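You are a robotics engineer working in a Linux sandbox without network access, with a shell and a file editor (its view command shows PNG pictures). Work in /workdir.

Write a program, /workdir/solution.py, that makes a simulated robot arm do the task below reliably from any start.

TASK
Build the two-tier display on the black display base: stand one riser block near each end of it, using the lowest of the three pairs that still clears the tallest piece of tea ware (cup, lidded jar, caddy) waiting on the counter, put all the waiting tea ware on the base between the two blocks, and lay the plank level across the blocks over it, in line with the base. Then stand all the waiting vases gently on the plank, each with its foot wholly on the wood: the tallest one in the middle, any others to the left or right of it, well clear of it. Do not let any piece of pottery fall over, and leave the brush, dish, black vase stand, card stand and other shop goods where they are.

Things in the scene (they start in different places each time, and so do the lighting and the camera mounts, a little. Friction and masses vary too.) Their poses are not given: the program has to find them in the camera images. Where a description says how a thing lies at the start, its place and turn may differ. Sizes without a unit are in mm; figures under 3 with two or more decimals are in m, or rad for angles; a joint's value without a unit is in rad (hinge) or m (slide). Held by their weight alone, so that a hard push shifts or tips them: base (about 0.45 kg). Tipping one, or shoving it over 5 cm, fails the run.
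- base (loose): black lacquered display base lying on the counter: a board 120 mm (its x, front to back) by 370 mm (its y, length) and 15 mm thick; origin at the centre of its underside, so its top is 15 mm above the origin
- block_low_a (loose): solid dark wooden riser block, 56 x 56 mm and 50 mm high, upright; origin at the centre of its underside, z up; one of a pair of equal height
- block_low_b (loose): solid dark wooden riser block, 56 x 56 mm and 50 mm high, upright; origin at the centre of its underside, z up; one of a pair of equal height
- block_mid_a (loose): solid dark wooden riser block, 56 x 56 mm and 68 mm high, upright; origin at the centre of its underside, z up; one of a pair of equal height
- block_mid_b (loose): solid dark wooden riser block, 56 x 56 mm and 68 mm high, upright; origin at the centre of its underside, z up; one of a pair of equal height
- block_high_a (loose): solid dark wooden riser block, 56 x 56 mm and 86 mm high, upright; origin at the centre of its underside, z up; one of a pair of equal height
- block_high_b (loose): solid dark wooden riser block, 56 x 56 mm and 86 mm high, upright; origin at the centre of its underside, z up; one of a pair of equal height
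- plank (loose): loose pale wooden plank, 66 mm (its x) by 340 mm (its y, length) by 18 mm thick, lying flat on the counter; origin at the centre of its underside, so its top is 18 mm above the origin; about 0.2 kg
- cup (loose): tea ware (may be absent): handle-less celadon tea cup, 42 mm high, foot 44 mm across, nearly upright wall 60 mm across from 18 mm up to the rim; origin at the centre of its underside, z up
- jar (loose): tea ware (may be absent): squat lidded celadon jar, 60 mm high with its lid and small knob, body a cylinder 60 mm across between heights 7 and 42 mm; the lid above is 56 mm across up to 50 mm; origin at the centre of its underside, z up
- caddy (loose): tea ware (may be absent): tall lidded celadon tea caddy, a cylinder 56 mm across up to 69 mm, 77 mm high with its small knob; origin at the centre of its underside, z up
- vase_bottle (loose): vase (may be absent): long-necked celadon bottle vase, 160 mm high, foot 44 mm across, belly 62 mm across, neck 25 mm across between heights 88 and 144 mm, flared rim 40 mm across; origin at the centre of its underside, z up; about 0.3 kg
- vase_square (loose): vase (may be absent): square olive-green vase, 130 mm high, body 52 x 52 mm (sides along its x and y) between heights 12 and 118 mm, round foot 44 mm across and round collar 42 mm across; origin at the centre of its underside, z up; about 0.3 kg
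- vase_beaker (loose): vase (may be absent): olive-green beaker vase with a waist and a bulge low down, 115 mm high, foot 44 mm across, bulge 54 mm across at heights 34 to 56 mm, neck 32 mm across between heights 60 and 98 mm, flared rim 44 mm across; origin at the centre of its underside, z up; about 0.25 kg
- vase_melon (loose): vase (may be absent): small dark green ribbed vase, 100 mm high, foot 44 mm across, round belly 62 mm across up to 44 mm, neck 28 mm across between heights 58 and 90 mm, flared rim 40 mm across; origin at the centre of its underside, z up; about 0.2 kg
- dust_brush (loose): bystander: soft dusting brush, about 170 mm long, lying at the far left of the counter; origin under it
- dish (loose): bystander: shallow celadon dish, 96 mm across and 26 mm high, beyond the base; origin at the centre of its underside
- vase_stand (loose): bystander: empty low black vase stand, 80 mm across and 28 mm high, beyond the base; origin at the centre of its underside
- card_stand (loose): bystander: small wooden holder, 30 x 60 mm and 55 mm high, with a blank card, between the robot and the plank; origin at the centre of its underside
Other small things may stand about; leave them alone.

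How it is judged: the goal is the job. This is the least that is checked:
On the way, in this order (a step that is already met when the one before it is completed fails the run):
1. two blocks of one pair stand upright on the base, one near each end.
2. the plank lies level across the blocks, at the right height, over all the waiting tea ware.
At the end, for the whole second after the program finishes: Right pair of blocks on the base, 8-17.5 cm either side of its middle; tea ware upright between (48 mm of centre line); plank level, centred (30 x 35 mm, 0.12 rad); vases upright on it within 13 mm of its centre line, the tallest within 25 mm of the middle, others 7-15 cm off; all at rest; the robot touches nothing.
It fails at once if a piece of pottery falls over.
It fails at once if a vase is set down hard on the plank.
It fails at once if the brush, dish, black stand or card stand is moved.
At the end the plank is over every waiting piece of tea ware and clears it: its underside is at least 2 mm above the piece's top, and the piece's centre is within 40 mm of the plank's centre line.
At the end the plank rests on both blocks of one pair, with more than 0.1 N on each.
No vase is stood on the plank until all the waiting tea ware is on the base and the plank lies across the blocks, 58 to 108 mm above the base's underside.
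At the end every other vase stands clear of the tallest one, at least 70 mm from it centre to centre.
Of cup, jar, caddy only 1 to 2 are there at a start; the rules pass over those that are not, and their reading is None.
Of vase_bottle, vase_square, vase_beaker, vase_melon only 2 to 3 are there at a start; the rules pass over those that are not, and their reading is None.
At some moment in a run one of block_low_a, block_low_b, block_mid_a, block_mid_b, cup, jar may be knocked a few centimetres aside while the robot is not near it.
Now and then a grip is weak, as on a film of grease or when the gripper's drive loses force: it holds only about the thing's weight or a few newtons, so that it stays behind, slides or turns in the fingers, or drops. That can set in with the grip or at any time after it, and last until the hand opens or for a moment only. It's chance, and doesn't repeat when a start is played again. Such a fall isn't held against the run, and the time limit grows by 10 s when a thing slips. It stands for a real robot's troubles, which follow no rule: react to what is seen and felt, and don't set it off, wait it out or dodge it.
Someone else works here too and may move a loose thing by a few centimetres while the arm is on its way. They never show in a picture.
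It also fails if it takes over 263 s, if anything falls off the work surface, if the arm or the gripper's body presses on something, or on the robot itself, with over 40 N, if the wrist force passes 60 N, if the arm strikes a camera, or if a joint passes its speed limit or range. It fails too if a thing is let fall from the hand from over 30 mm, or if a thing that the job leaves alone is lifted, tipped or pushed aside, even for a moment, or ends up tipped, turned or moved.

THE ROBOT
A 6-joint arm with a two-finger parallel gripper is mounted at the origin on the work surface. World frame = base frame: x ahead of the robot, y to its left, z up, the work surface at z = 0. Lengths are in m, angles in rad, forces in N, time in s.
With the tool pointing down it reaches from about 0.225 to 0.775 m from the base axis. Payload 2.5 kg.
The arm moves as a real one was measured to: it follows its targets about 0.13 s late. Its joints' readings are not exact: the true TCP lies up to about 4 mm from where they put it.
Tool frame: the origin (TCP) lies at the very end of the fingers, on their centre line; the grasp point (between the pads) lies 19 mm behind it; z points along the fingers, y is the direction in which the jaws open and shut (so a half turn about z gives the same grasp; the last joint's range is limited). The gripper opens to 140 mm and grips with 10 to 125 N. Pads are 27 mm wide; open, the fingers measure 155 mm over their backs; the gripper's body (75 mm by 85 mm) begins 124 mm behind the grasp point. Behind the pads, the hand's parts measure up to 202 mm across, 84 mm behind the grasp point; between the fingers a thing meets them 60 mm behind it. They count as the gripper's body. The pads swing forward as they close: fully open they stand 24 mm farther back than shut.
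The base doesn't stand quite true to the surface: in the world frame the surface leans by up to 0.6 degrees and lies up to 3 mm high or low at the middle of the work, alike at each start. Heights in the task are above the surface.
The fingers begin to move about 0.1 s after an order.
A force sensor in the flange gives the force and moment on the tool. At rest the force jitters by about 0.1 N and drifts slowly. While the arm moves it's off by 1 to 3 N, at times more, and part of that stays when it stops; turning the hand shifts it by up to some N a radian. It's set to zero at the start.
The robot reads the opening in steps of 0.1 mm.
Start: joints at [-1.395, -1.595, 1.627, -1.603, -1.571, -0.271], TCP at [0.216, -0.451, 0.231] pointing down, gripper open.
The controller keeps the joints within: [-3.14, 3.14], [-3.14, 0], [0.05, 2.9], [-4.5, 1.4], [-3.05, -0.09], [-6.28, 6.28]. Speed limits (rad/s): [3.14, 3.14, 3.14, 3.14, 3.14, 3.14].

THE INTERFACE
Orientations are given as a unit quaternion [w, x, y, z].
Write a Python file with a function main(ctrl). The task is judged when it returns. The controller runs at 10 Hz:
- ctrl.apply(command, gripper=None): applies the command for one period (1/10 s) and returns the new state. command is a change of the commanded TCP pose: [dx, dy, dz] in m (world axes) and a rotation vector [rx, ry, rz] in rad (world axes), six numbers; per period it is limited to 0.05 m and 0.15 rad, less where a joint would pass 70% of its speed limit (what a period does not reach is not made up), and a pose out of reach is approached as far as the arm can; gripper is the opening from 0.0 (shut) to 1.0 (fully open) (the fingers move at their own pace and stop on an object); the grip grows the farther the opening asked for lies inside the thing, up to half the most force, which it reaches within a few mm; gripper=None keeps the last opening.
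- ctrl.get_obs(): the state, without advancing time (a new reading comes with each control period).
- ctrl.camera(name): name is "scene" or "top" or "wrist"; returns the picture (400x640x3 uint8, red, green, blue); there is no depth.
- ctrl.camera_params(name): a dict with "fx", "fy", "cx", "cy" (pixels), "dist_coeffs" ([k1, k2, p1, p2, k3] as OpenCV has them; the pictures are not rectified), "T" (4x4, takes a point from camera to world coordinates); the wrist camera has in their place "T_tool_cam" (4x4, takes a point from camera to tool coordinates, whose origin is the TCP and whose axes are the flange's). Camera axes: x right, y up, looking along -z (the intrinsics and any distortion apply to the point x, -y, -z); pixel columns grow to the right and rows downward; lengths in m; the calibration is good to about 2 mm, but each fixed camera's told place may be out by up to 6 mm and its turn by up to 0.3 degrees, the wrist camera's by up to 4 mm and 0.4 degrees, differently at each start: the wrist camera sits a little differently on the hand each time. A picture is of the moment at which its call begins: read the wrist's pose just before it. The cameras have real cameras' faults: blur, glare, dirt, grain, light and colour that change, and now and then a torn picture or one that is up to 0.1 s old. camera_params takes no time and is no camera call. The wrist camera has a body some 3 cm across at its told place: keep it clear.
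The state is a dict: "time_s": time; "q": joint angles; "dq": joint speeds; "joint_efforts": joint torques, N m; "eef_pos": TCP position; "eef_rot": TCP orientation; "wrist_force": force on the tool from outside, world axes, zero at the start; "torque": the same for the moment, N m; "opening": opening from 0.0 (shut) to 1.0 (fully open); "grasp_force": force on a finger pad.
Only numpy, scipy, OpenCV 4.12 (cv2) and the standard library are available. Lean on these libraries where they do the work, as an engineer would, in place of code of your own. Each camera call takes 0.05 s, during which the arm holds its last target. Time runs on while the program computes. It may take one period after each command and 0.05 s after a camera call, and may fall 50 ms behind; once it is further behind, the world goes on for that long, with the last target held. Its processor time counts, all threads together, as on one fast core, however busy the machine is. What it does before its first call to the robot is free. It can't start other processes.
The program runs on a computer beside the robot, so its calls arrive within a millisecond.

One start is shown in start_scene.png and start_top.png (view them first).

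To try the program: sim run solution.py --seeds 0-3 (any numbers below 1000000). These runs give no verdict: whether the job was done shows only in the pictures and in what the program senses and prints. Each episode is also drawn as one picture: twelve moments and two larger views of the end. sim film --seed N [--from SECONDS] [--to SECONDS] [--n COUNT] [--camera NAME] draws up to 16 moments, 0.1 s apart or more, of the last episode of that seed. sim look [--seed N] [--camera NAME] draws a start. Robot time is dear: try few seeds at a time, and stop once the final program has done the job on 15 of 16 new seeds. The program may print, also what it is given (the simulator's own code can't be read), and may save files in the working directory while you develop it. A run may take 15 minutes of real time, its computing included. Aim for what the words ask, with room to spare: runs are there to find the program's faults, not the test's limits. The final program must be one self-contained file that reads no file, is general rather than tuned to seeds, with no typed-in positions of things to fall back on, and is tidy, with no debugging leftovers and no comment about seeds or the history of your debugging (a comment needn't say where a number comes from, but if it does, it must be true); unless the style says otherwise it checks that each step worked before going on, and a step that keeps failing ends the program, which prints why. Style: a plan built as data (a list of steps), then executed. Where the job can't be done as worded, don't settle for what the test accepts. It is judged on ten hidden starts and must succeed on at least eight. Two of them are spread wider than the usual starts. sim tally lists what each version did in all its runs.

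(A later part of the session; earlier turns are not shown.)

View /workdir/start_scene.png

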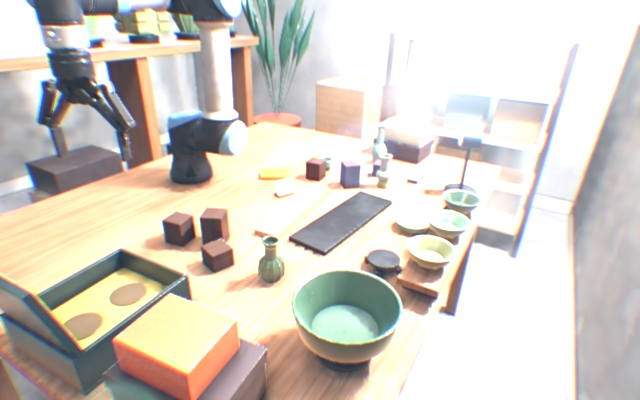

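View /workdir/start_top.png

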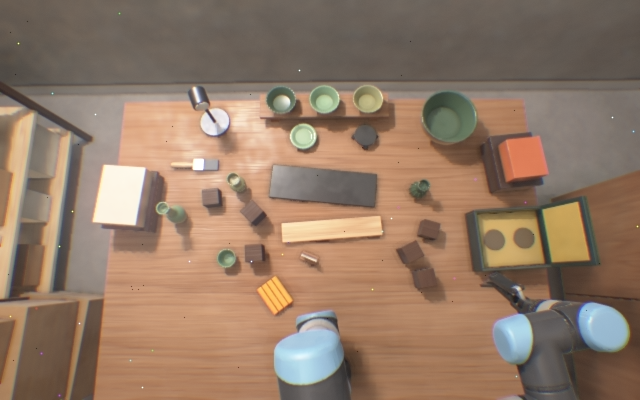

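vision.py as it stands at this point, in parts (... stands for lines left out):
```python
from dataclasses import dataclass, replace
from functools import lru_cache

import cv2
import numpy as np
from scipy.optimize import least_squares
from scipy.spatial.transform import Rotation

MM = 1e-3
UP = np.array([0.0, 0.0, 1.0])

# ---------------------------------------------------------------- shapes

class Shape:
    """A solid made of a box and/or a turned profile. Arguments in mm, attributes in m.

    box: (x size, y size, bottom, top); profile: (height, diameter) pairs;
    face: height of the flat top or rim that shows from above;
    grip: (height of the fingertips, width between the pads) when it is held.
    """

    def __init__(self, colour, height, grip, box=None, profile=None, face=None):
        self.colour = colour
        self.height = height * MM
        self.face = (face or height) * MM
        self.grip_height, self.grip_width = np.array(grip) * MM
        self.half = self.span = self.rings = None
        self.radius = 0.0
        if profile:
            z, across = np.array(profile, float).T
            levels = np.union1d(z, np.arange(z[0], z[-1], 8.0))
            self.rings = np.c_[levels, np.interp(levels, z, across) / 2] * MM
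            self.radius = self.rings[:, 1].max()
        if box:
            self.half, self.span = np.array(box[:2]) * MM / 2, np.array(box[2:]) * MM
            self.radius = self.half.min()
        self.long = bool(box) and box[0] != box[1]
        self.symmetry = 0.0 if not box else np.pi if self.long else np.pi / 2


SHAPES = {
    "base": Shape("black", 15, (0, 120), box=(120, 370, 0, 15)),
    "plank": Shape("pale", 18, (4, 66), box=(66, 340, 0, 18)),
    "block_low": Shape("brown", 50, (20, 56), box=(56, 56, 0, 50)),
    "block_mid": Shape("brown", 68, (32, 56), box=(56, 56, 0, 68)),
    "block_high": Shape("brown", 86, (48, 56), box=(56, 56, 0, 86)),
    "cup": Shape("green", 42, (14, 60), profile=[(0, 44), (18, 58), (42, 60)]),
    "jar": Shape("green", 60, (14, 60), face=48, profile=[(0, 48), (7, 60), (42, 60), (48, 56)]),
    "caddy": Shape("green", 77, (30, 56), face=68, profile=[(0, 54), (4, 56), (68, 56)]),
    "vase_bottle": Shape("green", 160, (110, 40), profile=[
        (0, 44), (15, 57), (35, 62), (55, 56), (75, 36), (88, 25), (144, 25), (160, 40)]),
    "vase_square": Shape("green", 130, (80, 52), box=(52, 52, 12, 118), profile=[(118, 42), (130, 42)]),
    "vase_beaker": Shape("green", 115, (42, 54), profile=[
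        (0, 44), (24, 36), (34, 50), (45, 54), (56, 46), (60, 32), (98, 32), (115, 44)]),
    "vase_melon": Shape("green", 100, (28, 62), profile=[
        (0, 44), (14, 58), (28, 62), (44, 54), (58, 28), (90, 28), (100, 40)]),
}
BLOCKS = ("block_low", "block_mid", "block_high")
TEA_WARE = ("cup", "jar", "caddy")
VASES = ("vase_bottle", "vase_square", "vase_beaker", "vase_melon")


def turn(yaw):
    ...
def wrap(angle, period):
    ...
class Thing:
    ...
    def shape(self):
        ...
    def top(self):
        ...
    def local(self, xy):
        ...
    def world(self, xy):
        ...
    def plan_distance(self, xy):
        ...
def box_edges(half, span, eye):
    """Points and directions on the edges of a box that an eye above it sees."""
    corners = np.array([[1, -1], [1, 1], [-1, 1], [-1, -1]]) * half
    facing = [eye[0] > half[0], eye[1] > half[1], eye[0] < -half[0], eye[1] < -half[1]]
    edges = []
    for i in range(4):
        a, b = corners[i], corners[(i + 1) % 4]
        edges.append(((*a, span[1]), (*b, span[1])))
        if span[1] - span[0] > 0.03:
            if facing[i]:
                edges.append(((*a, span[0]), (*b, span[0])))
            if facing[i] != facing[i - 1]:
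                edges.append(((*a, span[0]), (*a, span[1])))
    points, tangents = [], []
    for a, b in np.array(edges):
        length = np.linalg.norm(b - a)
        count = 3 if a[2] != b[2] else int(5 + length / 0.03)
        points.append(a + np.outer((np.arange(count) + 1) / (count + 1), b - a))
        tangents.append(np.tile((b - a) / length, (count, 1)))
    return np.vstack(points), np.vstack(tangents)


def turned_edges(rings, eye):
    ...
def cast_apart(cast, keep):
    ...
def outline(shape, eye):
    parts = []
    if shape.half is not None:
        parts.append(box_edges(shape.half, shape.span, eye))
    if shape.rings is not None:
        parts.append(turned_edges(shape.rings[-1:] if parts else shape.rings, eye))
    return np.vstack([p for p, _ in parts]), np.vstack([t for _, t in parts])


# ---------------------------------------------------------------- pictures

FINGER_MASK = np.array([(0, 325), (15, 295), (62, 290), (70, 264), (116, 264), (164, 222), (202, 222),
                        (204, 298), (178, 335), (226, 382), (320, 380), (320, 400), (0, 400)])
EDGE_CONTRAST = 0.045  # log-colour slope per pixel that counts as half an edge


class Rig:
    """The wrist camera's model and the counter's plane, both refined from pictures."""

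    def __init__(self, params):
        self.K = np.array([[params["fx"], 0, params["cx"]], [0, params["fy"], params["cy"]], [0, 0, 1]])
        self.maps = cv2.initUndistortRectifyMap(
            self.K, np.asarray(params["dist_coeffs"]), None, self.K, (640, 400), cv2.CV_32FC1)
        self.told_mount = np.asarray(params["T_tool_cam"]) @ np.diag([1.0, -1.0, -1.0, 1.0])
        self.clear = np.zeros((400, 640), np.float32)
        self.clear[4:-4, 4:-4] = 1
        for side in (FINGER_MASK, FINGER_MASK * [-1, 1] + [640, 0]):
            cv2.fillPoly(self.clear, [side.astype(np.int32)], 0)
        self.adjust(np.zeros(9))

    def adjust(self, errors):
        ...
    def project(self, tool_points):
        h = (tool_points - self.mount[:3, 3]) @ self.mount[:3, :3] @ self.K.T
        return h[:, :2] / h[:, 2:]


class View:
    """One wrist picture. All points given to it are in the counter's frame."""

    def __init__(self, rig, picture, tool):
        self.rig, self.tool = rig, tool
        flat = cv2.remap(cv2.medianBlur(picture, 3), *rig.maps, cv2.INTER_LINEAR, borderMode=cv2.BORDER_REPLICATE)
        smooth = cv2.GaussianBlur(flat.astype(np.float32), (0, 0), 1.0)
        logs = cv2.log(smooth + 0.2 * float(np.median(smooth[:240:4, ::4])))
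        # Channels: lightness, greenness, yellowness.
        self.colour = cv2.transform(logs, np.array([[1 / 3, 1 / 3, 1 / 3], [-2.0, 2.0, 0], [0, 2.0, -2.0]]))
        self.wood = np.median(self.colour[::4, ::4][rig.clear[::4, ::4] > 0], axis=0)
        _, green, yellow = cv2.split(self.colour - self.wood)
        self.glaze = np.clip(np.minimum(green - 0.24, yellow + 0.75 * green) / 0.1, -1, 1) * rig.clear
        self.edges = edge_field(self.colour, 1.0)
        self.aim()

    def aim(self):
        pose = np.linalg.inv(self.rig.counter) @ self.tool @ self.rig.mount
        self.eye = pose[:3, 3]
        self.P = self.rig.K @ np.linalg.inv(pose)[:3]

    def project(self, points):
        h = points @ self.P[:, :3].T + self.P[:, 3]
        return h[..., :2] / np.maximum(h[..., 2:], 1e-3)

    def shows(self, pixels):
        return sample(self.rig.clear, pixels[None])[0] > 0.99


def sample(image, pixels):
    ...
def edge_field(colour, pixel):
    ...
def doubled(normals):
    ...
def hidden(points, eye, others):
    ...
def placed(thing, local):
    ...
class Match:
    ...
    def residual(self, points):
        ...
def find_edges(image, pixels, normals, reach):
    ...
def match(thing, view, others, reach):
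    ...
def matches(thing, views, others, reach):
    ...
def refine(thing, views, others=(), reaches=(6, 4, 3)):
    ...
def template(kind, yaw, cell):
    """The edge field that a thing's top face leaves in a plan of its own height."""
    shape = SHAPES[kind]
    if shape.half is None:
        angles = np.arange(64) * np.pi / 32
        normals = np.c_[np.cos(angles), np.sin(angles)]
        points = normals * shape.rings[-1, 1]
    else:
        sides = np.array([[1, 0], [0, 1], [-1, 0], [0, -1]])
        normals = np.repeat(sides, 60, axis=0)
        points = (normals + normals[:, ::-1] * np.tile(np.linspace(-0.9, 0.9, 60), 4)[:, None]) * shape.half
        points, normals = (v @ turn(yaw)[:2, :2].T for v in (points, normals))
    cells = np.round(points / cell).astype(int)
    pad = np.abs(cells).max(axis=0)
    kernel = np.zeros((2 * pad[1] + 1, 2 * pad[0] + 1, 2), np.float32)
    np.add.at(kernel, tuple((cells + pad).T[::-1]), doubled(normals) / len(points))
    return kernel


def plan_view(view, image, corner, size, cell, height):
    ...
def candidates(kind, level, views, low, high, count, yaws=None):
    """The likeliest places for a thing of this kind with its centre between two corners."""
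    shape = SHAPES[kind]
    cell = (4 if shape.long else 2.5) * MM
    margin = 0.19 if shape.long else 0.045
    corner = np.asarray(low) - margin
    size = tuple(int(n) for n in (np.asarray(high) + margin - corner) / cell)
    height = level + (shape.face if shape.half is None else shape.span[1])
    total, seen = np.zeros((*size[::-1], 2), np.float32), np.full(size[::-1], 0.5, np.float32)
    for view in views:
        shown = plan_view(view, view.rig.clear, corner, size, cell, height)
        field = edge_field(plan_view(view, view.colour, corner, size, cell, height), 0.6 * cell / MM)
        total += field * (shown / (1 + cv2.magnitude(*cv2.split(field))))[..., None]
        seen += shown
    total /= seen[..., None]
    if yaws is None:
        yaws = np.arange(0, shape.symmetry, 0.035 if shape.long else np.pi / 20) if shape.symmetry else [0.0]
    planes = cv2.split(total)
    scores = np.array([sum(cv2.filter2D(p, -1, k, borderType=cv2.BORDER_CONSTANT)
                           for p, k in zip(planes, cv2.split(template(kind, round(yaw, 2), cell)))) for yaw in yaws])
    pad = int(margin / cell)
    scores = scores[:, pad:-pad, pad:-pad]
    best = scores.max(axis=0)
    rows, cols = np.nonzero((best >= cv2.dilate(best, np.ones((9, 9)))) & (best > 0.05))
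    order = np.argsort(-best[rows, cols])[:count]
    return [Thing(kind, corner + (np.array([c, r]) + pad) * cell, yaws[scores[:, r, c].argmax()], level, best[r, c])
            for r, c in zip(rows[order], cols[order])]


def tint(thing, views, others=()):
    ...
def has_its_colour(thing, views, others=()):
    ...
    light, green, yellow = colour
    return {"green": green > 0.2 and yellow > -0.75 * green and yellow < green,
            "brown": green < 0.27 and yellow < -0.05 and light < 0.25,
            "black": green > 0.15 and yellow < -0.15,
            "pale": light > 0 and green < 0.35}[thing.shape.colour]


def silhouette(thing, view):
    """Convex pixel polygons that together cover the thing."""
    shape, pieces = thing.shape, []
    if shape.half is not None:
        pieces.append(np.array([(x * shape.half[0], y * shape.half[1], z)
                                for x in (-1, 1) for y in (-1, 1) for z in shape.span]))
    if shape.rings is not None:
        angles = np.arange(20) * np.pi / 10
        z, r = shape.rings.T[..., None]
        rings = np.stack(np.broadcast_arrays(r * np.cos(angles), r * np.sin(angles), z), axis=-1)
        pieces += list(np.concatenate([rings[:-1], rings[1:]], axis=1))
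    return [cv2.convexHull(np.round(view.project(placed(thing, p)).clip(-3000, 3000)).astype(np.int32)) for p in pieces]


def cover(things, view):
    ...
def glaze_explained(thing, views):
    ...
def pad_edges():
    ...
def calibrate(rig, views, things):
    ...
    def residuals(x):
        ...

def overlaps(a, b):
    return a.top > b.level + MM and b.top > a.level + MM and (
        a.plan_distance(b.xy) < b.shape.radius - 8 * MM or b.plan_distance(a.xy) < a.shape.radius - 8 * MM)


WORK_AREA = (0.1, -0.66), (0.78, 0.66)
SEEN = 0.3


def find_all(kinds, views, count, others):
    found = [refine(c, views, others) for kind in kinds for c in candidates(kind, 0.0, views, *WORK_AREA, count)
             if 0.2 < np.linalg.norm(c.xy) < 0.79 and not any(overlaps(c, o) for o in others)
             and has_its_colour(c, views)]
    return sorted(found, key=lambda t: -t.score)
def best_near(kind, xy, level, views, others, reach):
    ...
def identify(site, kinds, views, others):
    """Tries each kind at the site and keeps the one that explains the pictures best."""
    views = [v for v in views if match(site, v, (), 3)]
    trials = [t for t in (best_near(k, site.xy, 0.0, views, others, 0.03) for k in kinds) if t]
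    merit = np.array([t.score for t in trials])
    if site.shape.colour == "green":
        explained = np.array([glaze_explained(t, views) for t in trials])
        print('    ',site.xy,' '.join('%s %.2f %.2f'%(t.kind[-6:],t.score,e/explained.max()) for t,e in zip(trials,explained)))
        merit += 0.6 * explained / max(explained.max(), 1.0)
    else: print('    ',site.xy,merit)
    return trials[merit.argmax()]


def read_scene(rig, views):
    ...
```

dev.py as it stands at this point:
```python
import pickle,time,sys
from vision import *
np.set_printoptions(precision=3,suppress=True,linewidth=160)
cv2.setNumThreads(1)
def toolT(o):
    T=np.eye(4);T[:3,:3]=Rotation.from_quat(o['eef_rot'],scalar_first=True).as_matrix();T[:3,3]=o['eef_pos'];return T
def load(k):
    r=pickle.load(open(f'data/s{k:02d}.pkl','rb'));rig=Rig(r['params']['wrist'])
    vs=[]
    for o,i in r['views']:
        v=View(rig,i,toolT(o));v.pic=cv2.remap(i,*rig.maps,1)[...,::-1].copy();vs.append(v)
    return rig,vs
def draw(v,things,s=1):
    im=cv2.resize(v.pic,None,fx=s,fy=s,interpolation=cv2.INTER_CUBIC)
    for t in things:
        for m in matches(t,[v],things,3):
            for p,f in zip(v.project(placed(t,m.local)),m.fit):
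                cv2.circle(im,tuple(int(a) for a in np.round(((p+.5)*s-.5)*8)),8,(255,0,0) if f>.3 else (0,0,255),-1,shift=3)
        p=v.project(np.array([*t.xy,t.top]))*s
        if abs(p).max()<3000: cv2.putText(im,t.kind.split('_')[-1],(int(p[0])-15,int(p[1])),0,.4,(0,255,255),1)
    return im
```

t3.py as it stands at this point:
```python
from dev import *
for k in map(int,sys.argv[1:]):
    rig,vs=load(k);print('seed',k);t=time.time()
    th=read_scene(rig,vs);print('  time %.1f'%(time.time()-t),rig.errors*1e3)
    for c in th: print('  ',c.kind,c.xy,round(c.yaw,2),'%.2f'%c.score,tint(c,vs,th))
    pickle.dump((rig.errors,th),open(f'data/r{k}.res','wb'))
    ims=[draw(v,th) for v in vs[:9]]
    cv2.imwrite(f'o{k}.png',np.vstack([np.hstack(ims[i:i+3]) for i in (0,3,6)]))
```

```bash
cd /workdir; python3 - <<'E'
s=open('vision.py').read()
def rep(a,b):
    global s
    assert a in s,a
    s=s.replace(a,b)
rep("""face=None):""","""face=None, mouth=0):""")
rep("""    face: height of the flat top or rim that shows from above;
""","""    face: height of the lid's edge; mouth: inner diameter of an open rim;
""")
rep("""        self.grip_height, self""","""        self.mouth = mouth * MM / 2
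        self.grip_height, self""")
rep("""(14, 60), profile=[(0, 44), (18, 58), (42, 60)]""","""(14, 60), mouth=51, profile=[(0, 44), (18, 57), (42, 60)]""")
rep("""(110, 40), profile=[
        (0, 44), (15, 57), (35, 62), (55, 56), (75, 36)""","""(110, 40), mouth=31, profile=[
        (0, 44), (15, 53), (38, 61), (58, 56), (76, 38)""")
rep("""(80, 52), box=(52, 52, 12, 118), profile""","""(80, 52), mouth=31, box=(52, 52, 12, 118),
                         profile""")
rep("""(42, 54), profile""","""(66, 44), mouth=34, profile""")
rep("""(28, 62), profile=[
        (0, 44), (14, 58), (28, 62), (44, 54)""","""(60, 40), mouth=30, profile=[
        (0, 42), (14, 53), (28, 58), (44, 52)""")
rep("""        if span[1] - span[0] > 0.03:
            if facing[i]:
                edges.append(((*a, span[0]), (*b, span[0])))
            if facing[i] != facing[i - 1]:
                edges.append(((*a, span[0]), (*a, span[1])))
""","""        if facing[i]:
            edges.append(((*a, span[0]), (*b, span[0])))
        if facing[i] != facing[i - 1] and span[1] - span[0] > 0.03:
            edges.append(((*a, span[0]), (*a, span[1])))
""")
rep("""    return np.vstack([p for p, _ in parts])""","""    if shape.mouth:
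        parts.append(turned_edges(np.array([[shape.height, shape.mouth]]), eye))
    return np.vstack([p for p, _ in parts])""")
rep("""        points = normals * shape.rings[-1, 1]
""","""        radii = [r for r in (shape.rings[-1, 1], shape.mouth) if r]
        points, normals = np.vstack([normals * r for r in radii]), np.tile(normals, (len(radii), 1))
""")
# hand model
i=s.index("FINGER_MASK =");j=s.index("EDGE_CONTRAST =")
s=s[:i]+s[j:]
rep("""# ---------------------------------------------------------------- pictures
""","""# ---------------------------------------------------------------- hand

FULL_OPENING = 0.140


def setback(opening):
    \"\"\"How far the fingertips stand behind the TCP; the fingers swing on 100 mm links.\"\"\"
    return 0.1 * (1 - np.sqrt(1 - (opening / 0.2 - 0.05) ** 2))


def hand_parts(opening):
    \"\"\"Convex pieces of the hand in the tool frame, each the eight corners of two rectangles.\"\"\"
    gap, tip = opening / 2 / MM, setback(opening) / MM
    sections = [  # (half depth, inner y, outer y, distance behind the TCP) at either end
        ((13.5, gap, gap + 8, tip), (13.5, gap, gap + 8, tip + 65)),
        ((14, gap, gap + 10, tip + 42), (22, gap, gap + 31, tip + 66)),
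        ((22, gap - 2, gap + 31, tip + 66), (22, gap - 8, gap + 33, tip + 84)),
        ((20, gap - 8, gap + 33, tip + 84), (20, 8, 64, 165)),
        ((37.5, 0, 42.5, 150), (37.5, 0, 42.5, 190))]
    return np.array([[(sx * x, side * y, -z) for x, inner, outer, z in ends for sx in (-1, 1) for y in (inner, outer)]
                     for ends in sections for side in (-1, 1)]) * MM


# ---------------------------------------------------------------- pictures
""")
i=s.index("        self.clear = np.zeros((400");j=s.index("        self.adjust(np.zeros(9))")
s=s[:i]+s[j:]
rep("""    def __init__(self, rig, picture, tool):
        self.rig, self.tool = rig, tool
""","""    def __init__(self, rig, picture, tool, opening):
        self.rig, self.tool, self.opening = rig, tool, opening
        self.aim()
""")
rep("rig.clear[::4","self.clear[::4")
rep("""        _, green, yellow = cv2.split(self.colour - self.wood)
        self.glaze = np.clip(np.minimum(green - 0.24, yellow + 0.75 * green) / 0.1, -1, 1) * rig.clear
        self.edges = edge_field(self.colour, 1.0)
        self.aim()
""","""        self.edges = edge_field(self.colour, 1.0)

    @cached_property
    def clear(self):
        \"\"\"1 where the hand is not in the way.\"\"\"
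        mask = np.zeros((400, 640), np.uint8)
        mask[1:-1, 1:-1] = 1
        for part in hand_parts(self.opening):
            cv2.fillConvexPoly(mask, cv2.convexHull(self.rig.project(part).astype(np.int32)), 0)
        return cv2.erode(mask, np.ones((11, 11), np.uint8)).astype(np.float32)

    @cached_property
    def glaze(self):
        \"\"\"From 1 where the picture is as green as pottery to -0.3 where it is not.\"\"\"
        _, green, yellow = cv2.split(self.colour - self.wood)
        return np.clip(np.minimum(green - 0.18, yellow + 0.75 * green) / 0.1, -0.3, 1) * self.clear
""")
rep("self.rig.clear","self.clear");rep("view.rig.clear","view.clear")
rep("import lru_cache","import cached_property, lru_cache")
i=s.index("def tint(");j=s.index("def silhouette(")
s=s[:i]+'''def colours_at(points, views, others=()):
    """The colours, less the counter's, of those points that each view shows."""
    colours = []
    for view in views:
        pixels = view.project(points)
        keep = view.shows(pixels)
        if keep.any():
            keep &= ~hidden(points, view.eye, others)
        colours.append(np.where(keep[:, None], sample(view.colour, pixels[None])[0] - view.wood, np.nan))
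    return np.array(colours)


def typical(colours):
    colours = colours.reshape(-1, 3)
    colours = colours[~np.isnan(colours[:, 0])]
    return np.median(colours, axis=0) if len(colours) >= 3 else np.full(3, np.nan)


def ring(thing, radius, height):
    angles = np.arange(12) * np.pi / 6
    return placed(thing, np.c_[radius * np.cos(angles), radius * np.sin(angles), np.full(12, height)])


def tint(thing, views):
    shape = thing.shape
    radius = 0.6 * shape.radius if shape.rings is None else 0.87 * shape.rings[-1, 1]
    return typical(colours_at(ring(thing, radius, shape.face), views))


def has_its_colour(thing, views):
    light, green, yellow = tint(thing, views)
    return {"green": green > 0.12 and -0.75 * green < yellow < 1.2 * green + 0.1 or green > 0.1 and light > 0.1,
            "brown": green < 0.3 and yellow < -0.04 and light < 0.25,
            "black": green > 0.1 and yellow < -0.15,
            "pale": light > 0 and green < 0.35}[thing.shape.colour]


def hollowness(thing, views):
    """How much lighter its rim is than the inside; near zero or less for a lid."""
    rim, inside = (colours_at(ring(thing, thing.shape.rings[-1, 1] * k, thing.shape.face), views) for k in (0.9, 0.62))
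    return typical(rim - inside)[0]


def bare_share(thing, views, others):
    """How much of the ground close around the thing has the counter's hue."""
    colours = colours_at(ring(thing, thing.shape.radius + 0.016, 0.0), views, [thing, *others])
    off = np.hypot(colours[..., 1], colours[..., 2])
    return (off < 0.2).sum() / max(np.isfinite(off).sum(), 1)


'''+s[j:]
rep("""        print('    ',site.xy,' '.join""","""        if V:print('    ',site.xy,' '.join""")
rep("    else: print(","    elif V: print(")
rep("0.6 * explained","0.3 * explained")
rep("SEEN = 0.3","SEEN = 0.3\nV=0")
open('vision.py','w').write(s)
s=open('dev.py').read()
rep("toolT(o));","toolT(o),o['opening']*.14);")
open('dev.py','w').write(s)
s=open('t3.py').read()
rep("tint(c,vs,th))","tint(c,vs),'bare %.2f'%bare_share(c,vs,[o for o in th if o is not c]),'hol %.2f'%hollowness(c,vs) if c.shape.rings is not None else '')")
rep("for k in","import vision;vision.V=1\nfor k in")
open('t3.py','w').write(s)
E
export OMP_NUM_THREADS=1 OPENBLAS_NUM_THREADS=1; python3 t3.py 0 1 2 3 4 5 6 7 8 9 10 11 | grep -v '^ *\[.*\] \['
```

```text
seed 0
     [ 0.602 -0.325] cup 0.27 0.55 jar 0.25 0.52 caddy 0.31 0.61 bottle 0.53 1.00 square 0.12 0.40 beaker 0.19 0.59 _melon 0.17 0.39
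     [0.587 0.279] cup 0.33 0.82 jar 0.32 0.77 caddy 0.27 0.87 bottle 0.16 0.50 square 0.18 0.62 beaker 0.35 0.95 _melon 0.49 1.00
     [0.461 0.528] cup 0.27 1.00 jar 0.26 1.17 caddy 0.28 1.29 bottle 0.22 2.10 square 0.17 2.18 beaker 0.39 1.17 _melon 0.30 1.09
  time 4.5 [ 3.109 -1.273  3.376 -4.928 -0.041  1.369 -3.072  4.974 -1.252]
   base [0.65  0.017] 0.12 0.66 [-0.33   0.191 -0.357] bare 0.68 
   plank [0.46 0.02] 3.08 0.51 [ 0.197  0.187 -0.359] bare 0.92 
   block_mid [0.415 0.454] 0.67 0.59 [-0.209 -0.227 -0.106] bare 0.69 
   block_high [ 0.431 -0.307] 0.55 0.54 [-0.079 -0.149 -0.247] bare 0.97 
   block_mid [0.336 0.308] 1.01 0.53 [-0.182 -0.189 -0.166] bare 0.77 
   block_high [0.419 0.265] 1.46 0.50 [-0.274 -0.181 -0.16 ] bare 0.80 
   block_low [0.536 0.404] 1.06 0.51 [-0.243 -0.201 -0.111] bare 0.73 
   block_low [ 0.467 -0.396] 0.89 0.43 [-0.201 -0.21  -0.135] bare 0.86 
   block_low [ 0.312 -0.361] 0.16 0.34 [ 0.176  0.292 -0.341] bare 0.74 
   block_high [ 0.751 -0.17 ] 0.68 0.31 [-0.391  0.194 -0.401] bare 0.64 
   vase_bottle [ 0.603 -0.324] 0.0 0.56 [ 0.102  0.38  -0.125] bare 0.89 hol 0.24
   vase_melon [0.587 0.281] 0.0 0.50 [-0.261  0.328 -0.048] bare 0.85 hol 0.23
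   cup [0.461 0.533] 0.0 0.28 [-0.118  0.083  0.087] bare 0.80 hol -0.03
seed 1
     [0.388 0.471] cup 0.43 0.62 jar 0.46 0.61 caddy 0.40 0.67 bottle 0.51 1.00 square 0.13 0.54 beaker 0.32 0.69 _melon 0.36 0.62
     [0.365 0.237] cup 0.48 1.00 jar 0.48 0.98 caddy 0.32 0.90 bottle 0.16 0.63 square 0.19 0.83 beaker 0.16 0.62 _melon 0.22 0.70
     [ 0.609 -0.292] cup 0.32 0.78 jar 0.35 0.74 caddy 0.28 0.82 bottle 0.18 0.78 square 0.24 0.75 beaker 0.37 1.00 _melon 0.43 1.00
  time 4.5 [ 2.006  3.39   2.721 -1.584  2.162  2.528 -4.02  -1.055  4.266]
   base [ 0.658 -0.049] -0.0 0.66 [-0.283  0.465 -0.478] bare 1.00 
   plank [0.502 0.045] 3.04 0.58 [0.652 0.012 0.023] bare 0.56 
   block_mid [ 0.412 -0.314] 1.31 0.62 [-0.349  0.114 -0.349] bare 1.00 
   block_mid [0.524 0.421] 0.62 0.57 [-0.245  0.071 -0.273] bare 1.00 
   block_low [0.414 0.33 ] 0.58 0.58 [-0.336  0.069 -0.317] bare 0.93 
   block_high [0.414 0.146] 0.09 0.57 [-0.097  0.127 -0.33 ] bare 0.68 
   block_high [ 0.518 -0.355] 1.24 0.52 [-0.361  0.104 -0.32 ] bare 1.00 
   block_low [ 0.512 -0.217] 1.44 0.51 [-0.244  0.117 -0.341] bare 0.95 
   vase_bottle [0.39  0.471] 0.0 0.53 [ 0.046  0.654 -0.064] bare 0.96 hol 0.37
   cup [0.366 0.237] 0.0 0.49 [-0.093  0.745 -0.077] bare 0.87 hol 0.11
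   vase_melon [ 0.61  -0.293] 0.0 0.45 [-0.266  0.63  -0.153] bare 1.00 hol 0.28
seed 2
     [ 0.554 -0.365] cup 0.33 0.59 jar 0.34 0.58 caddy 0.33 0.66 bottle 0.57 1.00 square 0.23 0.85 beaker 0.19 0.66 _melon 0.18 0.54
     [0.465 0.371] cup 0.49 0.98 jar 0.54 1.00 caddy 0.33 0.99 bottle 0.10 0.38 square 0.12 0.59 beaker 0.13 0.18 _melon 0.24 0.91
     [0.527 0.297] cup 0.29 0.81 jar 0.27 0.78 caddy 0.27 0.91 bottle 0.15 0.80 square 0.13 0.75 beaker 0.26 0.96 _melon 0.40 1.00
     [ 0.433 -0.552] cup 0.27 1.12 jar 0.23 1.22 caddy 0.24 1.47 bottle 0.07 1.00 square 0.16 2.08 beaker 0.13 1.51 _melon 0.13 1.96
  time 4.6 [ 3.513 -0.024  1.794  1.223  0.291 -1.779 -2.509 10.426 -1.129]
   base [0.632 0.039] 3.08 0.63 [-0.28   0.415 -0.382] bare 0.67 
   plank [0.496 0.054] 3.1 0.58 [ 0.429  0.217 -0.024] bare 0.48 
   block_mid [0.381 0.416] 0.94 0.53 [-0.212  0.058 -0.233] bare 0.88 
   block_high [ 0.425 -0.24 ] 1.05 0.45 [-0.179  0.046 -0.252] bare 0.92 
   block_low [ 0.312 -0.343] 0.47 0.42 [-0.232  0.049 -0.245] bare 1.00 
   block_mid [ 0.484 -0.319] 0.94 0.41 [-0.261  0.036 -0.244] bare 0.90 
   block_high [ 0.428 -0.397] 0.06 0.32 [-0.256  0.037 -0.231] bare 0.79 
   vase_bottle [ 0.556 -0.365] 0.0 0.62 [ 0.046  0.627 -0.023] bare 1.00 hol 0.31
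   jar [0.466 0.371] 0.0 0.59 [-0.136  0.72  -0.038] bare 0.88 hol 0.07
   vase_melon [0.529 0.297] 0.0 0.42 [-0.173  0.554 -0.191] bare 0.75 hol 0.23
   vase_bottle [ 0.424 -0.519] 0.0 0.08 [0.069 0.091 0.431] bare 0.35 hol -0.03
seed 3
     [0.363 0.433] cup 0.37 0.93 jar 0.52 0.96 caddy 0.63 1.00 bottle 0.26 0.98 square 0.19 0.93 beaker 0.20 0.87 _melon 0.22 0.77
     [ 0.378 -0.261] cup 0.52 1.00 jar 0.57 0.98 caddy 0.35 0.98 bottle 0.17 0.81 square 0.16 0.46 beaker 0.24 0.90 _melon 0.21 0.73
     [0.446 0.493] cup 0.19 0.18 jar 0.20 0.48 caddy 0.28 0.65 bottle 0.20 0.53 square 0.56 1.00 beaker 0.36 0.73 _melon 0.24 0.58
     [0.657 0.291] cup 0.31 0.62 jar 0.25 0.60 caddy 0.24 0.70 bottle 0.27 0.77 square 0.21 0.77 beaker 0.51 1.00 _melon 0.33 0.84
     [ 0.622 -0.299] cup 0.33 0.76 jar 0.31 0.72 caddy 0.26 0.68 bottle 0.23 0.72 square 0.18 0.69 beaker 0.31 0.92 _melon 0.47 1.00
  time 5.0 [-0.284 -0.193  3.994 -3.195  4.053 -1.447 -3.561  7.788  3.612]
   base [0.645 0.042] 0.03 0.68 [-0.376  0.473 -0.478] bare 0.85 
   plank [ 0.474 -0.012] 3.06 0.58 [0.48  0.145 0.034] bare 1.00 
   block_low [0.365 0.215] 1.17 0.51 [-0.289 -0.082 -0.191] bare 1.00 
   block_high [ 0.397 -0.393] 0.29 0.56 [-0.324 -0.067 -0.191] bare 1.00 
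   block_high [0.493 0.314] 0.47 0.53 [-0.179 -0.039 -0.215] bare 1.00 
   block_mid [ 0.567 -0.395] 0.87 0.49 [-0.324 -0.075 -0.17 ] bare 1.00 
   block_mid [0.306 0.335] -0.04 0.50 [-0.28  -0.041 -0.216] bare 1.00 
   block_low [0.554 0.418] 1.44 0.34 [-0.085  0.009 -0.239] bare 0.92 
   caddy [0.365 0.434] 0.0 0.62 [ 0.19   0.778 -0.101] bare 1.00 hol -0.06
   jar [ 0.378 -0.261] 0.0 0.63 [-0.242  0.851  0.002] bare 0.96 hol 0.10
   vase_square [0.448 0.493] 0.53 0.55 [0.14  0.469 0.01 ] bare 1.00 hol 0.50
   vase_beaker [0.659 0.292] 0.0 0.55 [0.049 0.449 0.035] bare 0.97 hol 0.59
   vase_melon [ 0.623 -0.3  ] 0.0 0.48 [-0.386  0.667 -0.125] bare 1.00 hol 0.55
seed 4
     [ 0.412 -0.423] cup 0.44 1.00 jar 0.65 0.99 caddy 0.47 0.99 bottle 0.19 0.77 square 0.13 0.89 beaker 0.14 0.67 _melon 0.24 0.89
     [0.49  0.504] cup 0.28 0.64 jar 0.24 0.35 caddy 0.27 0.82 bottle 0.29 0.71 square 0.54 1.00 beaker 0.37 0.81 _melon 0.32 0.70
     [ 0.633 -0.27 ] cup 0.29 0.70 jar 0.25 0.67 caddy 0.22 0.74 bottle 0.18 0.62 square 0.22 0.82 beaker 0.41 1.00 _melon 0.34 0.88
     [ 0.418 -0.553] cup 0.19 1.00 jar 0.26 1.10 caddy 0.24 1.18 bottle 0.12 1.47 square 0.15 1.22 beaker 0.16 1.06 _melon 0.20 1.25
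  time 4.6 [-0.725  0.334 -0.657 -2.564  3.431  2.892 -3.594 -5.227  3.226]
   base [0.656 0.059] 0.02 0.67 [-0.528  0.421 -0.426] bare 1.00 
   plank [0.493 0.007] 0.09 0.65 [0.438 0.156 0.039] bare 1.00 
   block_mid [ 0.432 -0.242] 0.08 0.61 [-0.348 -0.058 -0.194] bare 1.00 
   block_low [0.304 0.3  ] 1.17 0.43 [-0.351  0.081 -0.277] bare 1.00 
   block_high [ 0.577 -0.38 ] 0.56 0.51 [-0.22  -0.048 -0.191] bare 1.00 
   block_low [0.424 0.249] 0.49 0.52 [-0.424  0.015 -0.248] bare 1.00 
   block_low [0.349 0.422] 1.34 0.48 [-0.238 -0.004 -0.239] bare 1.00 
   block_high [0.413 0.347] 0.58 0.42 [-0.335 -0.019 -0.224] bare 1.00 
   jar [ 0.412 -0.424] 0.0 0.65 [ 0.135  0.708 -0.055] bare 1.00 hol -0.10
   vase_square [0.491 0.506] -0.01 0.57 [0.215 0.408 0.071] bare 1.00 hol 0.58
   vase_beaker [ 0.634 -0.271] 0.0 0.48 [-0.151  0.383  0.134] bare 1.00 hol 0.28
   cup [ 0.418 -0.557] 0.0 0.20 [-0.276  0.141  0.042] bare 0.00 hol -0.00
seed 5
     [0.557 0.399] cup 0.33 0.86 jar 0.32 0.88 caddy 0.67 1.00 bottle 0.21 0.88 square 0.12 0.81 beaker 0.20 0.91 _melon 0.26 0.91
     [0.364 0.428] cup 0.45 0.99 jar 0.64 1.00 caddy 0.59 0.97 bottle 0.28 0.96 square 0.20 0.82 beaker 0.29 0.83 _melon 0.31 0.88
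     [0.638 0.296] cup 0.27 0.44 jar 0.26 0.47 caddy 0.25 0.56 bottle 0.20 0.63 square 0.54 1.00 beaker 0.32 0.68 _melon 0.24 0.64
     [ 0.634 -0.291] cup 0.34 0.56 jar 0.33 0.55 caddy 0.37 0.62 bottle 0.54 1.00 square 0.12 0.19 beaker 0.20 0.42 _melon 0.28 0.61
     [0.494 0.488] cup 0.37 0.75 jar 0.35 0.29 caddy 0.36 0.69 bottle 0.26 0.72 square 0.31 0.71 beaker 0.32 0.95 _melon 0.40 1.00
     [ 0.432 -0.551] cup 0.27 0.41 jar 0.27 0.46 caddy 0.19 0.58 bottle 0.09 0.40 square 0.21 1.00 beaker 0.13 0.68 _melon 0.18 0.60
     [0.518 0.443] cup 0.33 0.48 jar 0.32 0.46 caddy 0.28 0.35 bottle 0.25 1.00 square 0.31 0.95 beaker 0.30 0.58 _melon 0.31 0.42
  time 5.0 [-2.363 -0.86   0.639 -1.585  2.016 -1.655 -2.55   1.594  1.071]
   base [ 0.668 -0.014] 3.12 0.63 [-0.554  0.494 -0.438] bare 0.91 
   plank [0.5   0.005] 3.06 0.61 [0.466 0.186 0.046] bare 0.92 
   block_mid [ 0.495 -0.306] 0.57 0.61 [-0.395 -0.055 -0.098] bare 0.95 
   block_mid [0.423 0.235] 0.54 0.61 [-0.329 -0.029 -0.133] bare 1.00 
   block_high [0.282 0.319] 1.41 0.57 [-0.358  0.032 -0.179] bare 1.00 
   block_low [ 0.335 -0.326] 1.32 0.51 [-0.343 -0.036 -0.103] bare 1.00 
   block_low [ 0.454 -0.419] 0.41 0.50 [-0.333 -0.04  -0.115] bare 1.00 
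   block_high [0.529 0.266] 1.46 0.54 [-0.342 -0.01  -0.141] bare 0.91 
   caddy [0.559 0.4  ] 0.0 0.69 [ 0.18   0.77  -0.036] bare 0.87 hol -0.12
   jar [0.365 0.429] 0.0 0.67 [ 0.218  0.806 -0.061] bare 1.00 hol -0.16
   vase_square [0.641 0.296] -0.03 0.58 [0.152 0.479 0.051] bare 1.00 hol 0.52
   vase_bottle [ 0.638 -0.291] 0.0 0.65 [ 0.064  0.815 -0.018] bare 0.89 hol 0.34
   vase_melon [0.493 0.488] 0.0 0.00 [-0.04   0.549 -0.224] bare 0.81 hol 0.06
   vase_square [ 0.45  -0.523] 1.12 0.22 [-0.233  0.22  -0.005] bare 0.33 hol -0.00
   vase_square [0.507 0.473] 1.47 0.32 [-0.707  0.543 -0.076] bare 0.89 hol -0.53
seed 6
     [0.533 0.386] cup 0.30 0.82 jar 0.31 0.84 caddy 0.67 1.00 bottle 0.17 0.68 square 0.13 0.78 beaker 0.15 0.80 _melon 0.15 0.80
     [0.525 0.492] cup 0.31 0.72 jar 0.34 0.76 caddy 0.35 0.85 bottle 0.34 0.64 square 0.59 1.00 beaker 0.38 0.76 _melon 0.32 0.71
     [0.625 0.306] cup 0.32 0.63 jar 0.28 0.60 caddy 0.27 0.72 bottle 0.21 0.49 square 0.27 0.86 beaker 0.52 1.00 _melon 0.32 0.87
     [0.52 0.27] cup 0.44 1.00 jar 0.51 0.98 caddy 0.37 0.99 bottle 0.12 0.43 square 0.12 0.34 beaker 0.14 0.38 _melon 0.17 0.75
     [0.553 0.451] cup 0.20 -0.12 jar 0.16 -0.44 caddy 0.21 -0.41 bottle 0.37 0.90 square 0.23 1.00 beaker 0.24 -0.34 _melon 0.18 -0.15
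     [ 0.345 -0.512] cup 0.22 -0.17 jar 0.26 -0.23 caddy 0.21 1.00 bottle 0.16 0.65 square 0.26 0.45 beaker 0.17 0.35 _melon 0.24 0.90
  time 4.9 [ 0.948 -0.774  4.688 -2.434  1.152  2.368 -4.001 11.391  3.294]
   base [ 0.66  -0.076] 3.12 0.65 [-0.448  0.413 -0.394] bare 0.92 
   plank [ 0.518 -0.013] 3.1 0.61 [0.328 0.084 0.048] bare 0.90 
   block_mid [ 0.415 -0.222] 0.08 0.49 [-0.177  0.093 -0.218] bare 0.87 
   block_low [ 0.431 -0.391] 0.49 0.49 [-0.17   0.034 -0.169] bare 1.00 
   block_mid [ 0.345 -0.316] 0.81 0.45 [-0.064  0.099 -0.211] bare 0.93 
   block_high [0.39  0.228] 0.62 0.41 [-0.208  0.055 -0.188] bare 0.96 
   block_high [ 0.498 -0.304] 0.4 0.41 [-0.144  0.043 -0.168] bare 0.97 
   block_low [0.31  0.299] 0.94 0.37 [-0.074  0.132 -0.257] bare 0.64 
   caddy [0.534 0.386] 0.0 0.70 [ 0.202  0.674 -0.032] bare 1.00 hol -0.06
   vase_square [0.526 0.491] 0.91 0.42 [0.228 0.402 0.095] bare 1.00 hol 0.54
   vase_beaker [0.625 0.306] 0.0 0.57 [-0.029  0.366  0.134] bare 1.00 hol 0.32
   jar [0.52 0.27] 0.0 0.51 [-0.074  0.727  0.001] bare 0.91 hol 0.05
   vase_bottle [0.533 0.478] 0.0 0.36 [0.233 0.393 0.114] bare 1.00 hol 0.46
   vase_melon [ 0.345 -0.512] 0.0 0.25 [-0.344  0.256 -0.035] bare 0.72 hol 0.11
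seed 7
     [ 0.481 -0.311] cup 0.45 0.99 jar 0.62 1.00 caddy 0.45 1.00 bottle 0.14 0.88 square 0.14 0.87 beaker 0.11 0.31 _melon 0.28 0.92
     [ 0.415 -0.391] cup 0.51 0.98 jar 0.58 1.00 caddy 0.35 0.97 bottle 0.21 0.78 square 0.13 0.84 beaker 0.13 0.69 _melon 0.17 0.77
     [0.437 0.48 ] cup 0.24 0.55 jar 0.29 0.57 caddy 0.26 0.58 bottle 0.23 0.59 square 0.58 1.00 beaker 0.31 0.69 _melon 0.21 0.58
     [ 0.587 -0.356] cup 0.32 0.65 jar 0.31 0.64 caddy 0.23 0.73 bottle 0.22 0.84 square 0.19 0.79 beaker 0.56 1.00 _melon 0.36 0.85
     [0.572 0.294] cup 0.31 0.79 jar 0.33 0.75 caddy 0.23 0.75 bottle 0.19 0.76 square 0.15 0.61 beaker 0.29 0.94 _melon 0.44 1.00
     [ 0.432 -0.551] cup 0.17 0.50 jar 0.25 -0.20 caddy 0.26 -0.18 bottle 0.11 -0.37 square 0.19 1.00 beaker 0.16 0.33 _melon 0.15 -0.08
  time 5.0 [ 0.789  1.965  2.975  1.065  2.956  2.975 -2.978  1.805  0.813]
   base [0.623 0.05 ] 0.05 0.63 [-0.377  0.502 -0.425] bare 0.86 
   plank [0.483 0.01 ] 0.01 0.59 [0.437 0.09  0.065] bare 0.95 
   block_high [0.39  0.229] 0.32 0.60 [-0.243  0.001 -0.175] bare 1.00 
   block_low [0.575 0.405] 0.93 0.56 [-0.212 -0.024 -0.145] bare 0.96 
   block_mid [0.453 0.376] 0.88 0.51 [-0.342 -0.074 -0.117] bare 1.00 
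   block_mid [ 0.383 -0.246] 1.39 0.52 [-0.269 -0.006 -0.177] bare 1.00 
   block_high [ 0.31  -0.323] 1.3 0.41 [-0.41  -0.078 -0.111] bare 1.00 
   jar [ 0.482 -0.312] 0.0 0.65 [ 0.137  0.754 -0.028] bare 1.00 hol -0.08
   jar [ 0.415 -0.393] 0.0 0.61 [-0.232  0.848  0.02 ] bare 0.98 hol 0.04
   vase_square [0.439 0.48 ] 1.44 0.58 [0.099 0.471 0.055] bare 1.00 hol 0.48
   vase_beaker [ 0.587 -0.356] 0.0 0.57 [-0.024  0.432  0.114] bare 1.00 hol 0.44
   vase_melon [0.574 0.294] 0.0 0.44 [-0.283  0.635 -0.137] bare 0.96 hol 0.44
   vase_square [ 0.45  -0.523] 1.09 0.20 [-0.361  0.166  0.037] bare 0.50 hol 0.01
seed 8
     [ 0.356 -0.425] cup 0.46 1.00 jar 0.54 0.93 caddy 0.39 0.98 bottle 0.19 0.74 square 0.15 0.51 beaker 0.16 0.54 _melon 0.22 0.77
     [0.601 0.298] cup 0.32 0.59 jar 0.30 0.58 caddy 0.34 0.68 bottle 0.52 1.00 square 0.13 0.50 beaker 0.17 0.46 _melon 0.19 0.60
     [0.434 0.518] cup 0.15 0.61 jar 0.13 0.54 caddy 0.19 0.52 bottle 0.28 0.62 square 0.47 1.00 beaker 0.33 0.74 _melon 0.29 0.59
  time 4.5 [ 1.154  2.461  2.755  4.14   3.192 -3.985 -2.923  5.278  5.951]
   base [0.63  0.014] 3.1 0.64 [-0.335  0.43  -0.426] bare 0.96 
   plank [0.474 0.016] 0.01 0.53 [0.407 0.175 0.016] bare 0.94 
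   block_mid [ 0.495 -0.3  ] 0.5 0.61 [-0.291 -0.103 -0.199] bare 1.00 
   block_low [ 0.37  -0.231] 0.27 0.59 [-0.26  -0.101 -0.193] bare 0.97 
   block_high [ 0.382 -0.324] -0.07 0.61 [-0.22  -0.065 -0.214] bare 0.97 
   block_low [0.408 0.267] 0.23 0.57 [-0.137 -0.051 -0.246] bare 1.00 
   block_mid [0.522 0.365] 0.71 0.50 [-0.324 -0.155 -0.15 ] bare 1.00 
   block_high [0.424 0.37 ] -0.03 0.52 [-0.251 -0.13  -0.185] bare 1.00 
   jar [ 0.357 -0.426] 0.0 0.54 [-0.134  0.728 -0.037] bare 0.90 hol 0.03
   vase_bottle [0.604 0.298] 0.0 0.60 [ 0.109  0.696 -0.064] bare 1.00 hol 0.29
   vase_square [0.435 0.52 ] 0.14 0.49 [-0.039  0.4    0.036] bare 1.00 hol 0.48
seed 9
     [0.417 0.243] cup 0.25 0.87 jar 0.40 0.91 caddy 0.70 1.00 bottle 0.13 0.56 square 0.15 0.82 beaker 0.18 0.80 _melon 0.25 0.89
     [ 0.605 -0.226] cup 0.23 0.67 jar 0.21 0.65 caddy 0.17 0.73 bottle 0.18 0.78 square 0.17 0.76 beaker 0.52 1.00 _melon 0.30 0.88
     [0.514 0.416] cup 0.43 0.99 jar 0.45 0.98 caddy 0.33 1.00 bottle 0.14 0.53 square 0.12 0.68 beaker 0.12 0.78 _melon 0.14 0.82
     [0.462 0.505] cup 0.34 0.53 jar 0.34 0.45 caddy 0.36 0.47 bottle 0.42 1.00 square 0.25 0.40 beaker 0.23 0.30 _melon 0.29 0.20
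  time 4.7 [ 0.659 -1.146  3.824 -0.461 -2.572 -0.026 -3.812  6.185 -2.428]
   base [0.636 0.049] 3.13 0.65 [-0.46   0.399 -0.359] bare 0.93 
   plank [ 0.457 -0.001] 0.05 0.53 [ 0.242 -0.019  0.03 ] bare 1.00 
   block_low [ 0.306 -0.301] 0.69 0.57 [-0.316 -0.002 -0.237] bare 0.93 
   block_high [0.316 0.33 ] 0.72 0.56 [-0.353 -0.042 -0.209] bare 0.85 
   block_high [ 0.398 -0.426] 0.38 0.56 [-0.333 -0.012 -0.207] bare 1.00 
   block_low [ 0.498 -0.278] 0.45 0.55 [-0.312 -0.031 -0.211] bare 1.00 
   block_mid [0.346 0.433] 1.0 0.49 [-0.213  0.109 -0.334] bare 0.64 
   block_mid [0.514 0.299] 0.03 0.48 [-0.276 -0.044 -0.189] bare 0.78 
   block_mid [ 0.429 -0.53 ] 0.05 0.25 [-0.329  0.134 -0.05 ] bare 0.08 
   caddy [0.417 0.243] 0.0 0.70 [ 0.093  0.624 -0.009] bare 1.00 hol -0.05
   vase_beaker [ 0.606 -0.226] 0.0 0.52 [-0.015  0.33   0.084] bare 1.00 hol 0.33
   jar [0.515 0.416] 0.0 0.44 [-0.114  0.653 -0.038] bare 0.75 hol 0.10
   vase_bottle [0.462 0.506] 0.0 0.42 [ 0.161  0.431 -0.07 ] bare 0.83 hol 0.46
seed 10
     [ 0.297 -0.316] cup 0.44 1.00 jar 0.62 0.97 caddy 0.33 0.93 bottle 0.10 0.13 square 0.15 0.59 beaker 0.16 0.68 _melon 0.22 0.86
     [0.505 0.496] cup 0.19 0.68 jar 0.29 0.69 caddy 0.23 0.85 bottle 0.33 0.62 square 0.53 1.00 beaker 0.37 0.77 _melon 0.32 0.59
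     [0.42  0.238] cup 0.47 1.00 jar 0.50 0.98 caddy 0.34 0.95 bottle 0.15 0.14 square 0.16 0.76 beaker 0.15 0.70 _melon 0.18 0.69
     [0.624 0.312] cup 0.29 0.77 jar 0.26 0.74 caddy 0.23 0.79 bottle 0.21 0.82 square 0.19 0.80 beaker 0.28 0.93 _melon 0.47 1.00
  time 4.7 [ 2.484  3.029  0.317 -2.596  2.13   0.84  -4.647  1.115  4.16 ]
   base [0.611 0.006] 0.03 0.63 [-0.286  0.434 -0.407] bare 0.96 
   plank [ 0.478 -0.02 ] 0.03 0.59 [0.377 0.245 0.099] bare 1.00 
   block_low [0.389 0.42 ] 1.11 0.55 [-0.173  0.09  -0.285] bare 0.94 
   block_high [0.283 0.324] 0.79 0.55 [-0.154  0.068 -0.261] bare 1.00 
   block_low [0.536 0.358] 0.23 0.54 [-0.201 -0.    -0.229] bare 0.91 
   block_mid [ 0.428 -0.352] 1.0 0.50 [-0.485 -0.016 -0.222] bare 1.00 
   block_mid [ 0.473 -0.257] -0.04 0.50 [-0.284  0.012 -0.235] bare 0.97 
   block_high [ 0.375 -0.237] 1.46 0.49 [-0.453  0.028 -0.235] bare 1.00 
   jar [ 0.296 -0.317] 0.0 0.63 [ 0.057  0.684 -0.045] bare 1.00 hol -0.10
   vase_square [0.506 0.497] 0.39 0.53 [ 0.173  0.388 -0.043] bare 1.00 hol 0.25
   jar [0.421 0.237] 0.0 0.53 [-0.106  0.762  0.028] bare 1.00 hol -0.05
   vase_melon [0.625 0.311] 0.0 0.48 [-0.394  0.627 -0.069] bare 0.90 hol 0.28
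seed 11
     [0.416 0.412] cup 0.35 0.89 jar 0.45 0.91 caddy 0.69 1.00 bottle 0.16 0.78 square 0.17 0.91 beaker 0.17 0.84 _melon 0.17 0.89
     [0.478 0.485] cup 0.29 0.68 jar 0.31 0.64 caddy 0.25 0.74 bottle 0.47 0.72 square 0.22 0.72 beaker 0.59 1.00 _melon 0.39 0.88
     [ 0.568 -0.375] cup 0.25 0.57 jar 0.29 0.57 caddy 0.26 0.69 bottle 0.19 0.72 square 0.54 1.00 beaker 0.29 0.66 _melon 0.17 0.49
  time 4.5 [ 4.267 -0.508  0.571  3.079 -0.229 -0.053 -3.304  0.16  -0.626]
   base [ 0.653 -0.009] 3.03 0.67 [-0.421  0.439 -0.52 ] bare 1.00 
   plank [ 0.512 -0.007] 3.05 0.60 [ 0.435  0.24  -0.09 ] bare 0.90 
   block_mid [ 0.498 -0.281] 0.12 0.56 [-0.344  0.006 -0.271] bare 1.00 
   block_low [0.403 0.248] 0.02 0.56 [-0.031  0.098 -0.376] bare 1.00 
   block_high [0.541 0.229] 0.51 0.57 [-0.077  0.045 -0.312] bare 1.00 
   block_mid [0.512 0.361] -0.0 0.53 [-0.374  0.054 -0.323] bare 1.00 
   block_low [0.284 0.317] 0.57 0.52 [-0.071  0.172 -0.415] bare 0.95 
   block_high [ 0.363 -0.244] 0.91 0.51 [-0.233  0.064 -0.311] bare 0.91 
   caddy [0.416 0.414] 0.0 0.71 [ 0.042  0.699 -0.171] bare 1.00 hol -0.06
   vase_beaker [0.48  0.487] 0.0 0.58 [-0.111  0.388  0.009] bare 1.00 hol 0.36
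   vase_square [ 0.571 -0.376] 0.46 0.59 [ 0.076  0.419 -0.046] bare 1.00 hol 0.48
```

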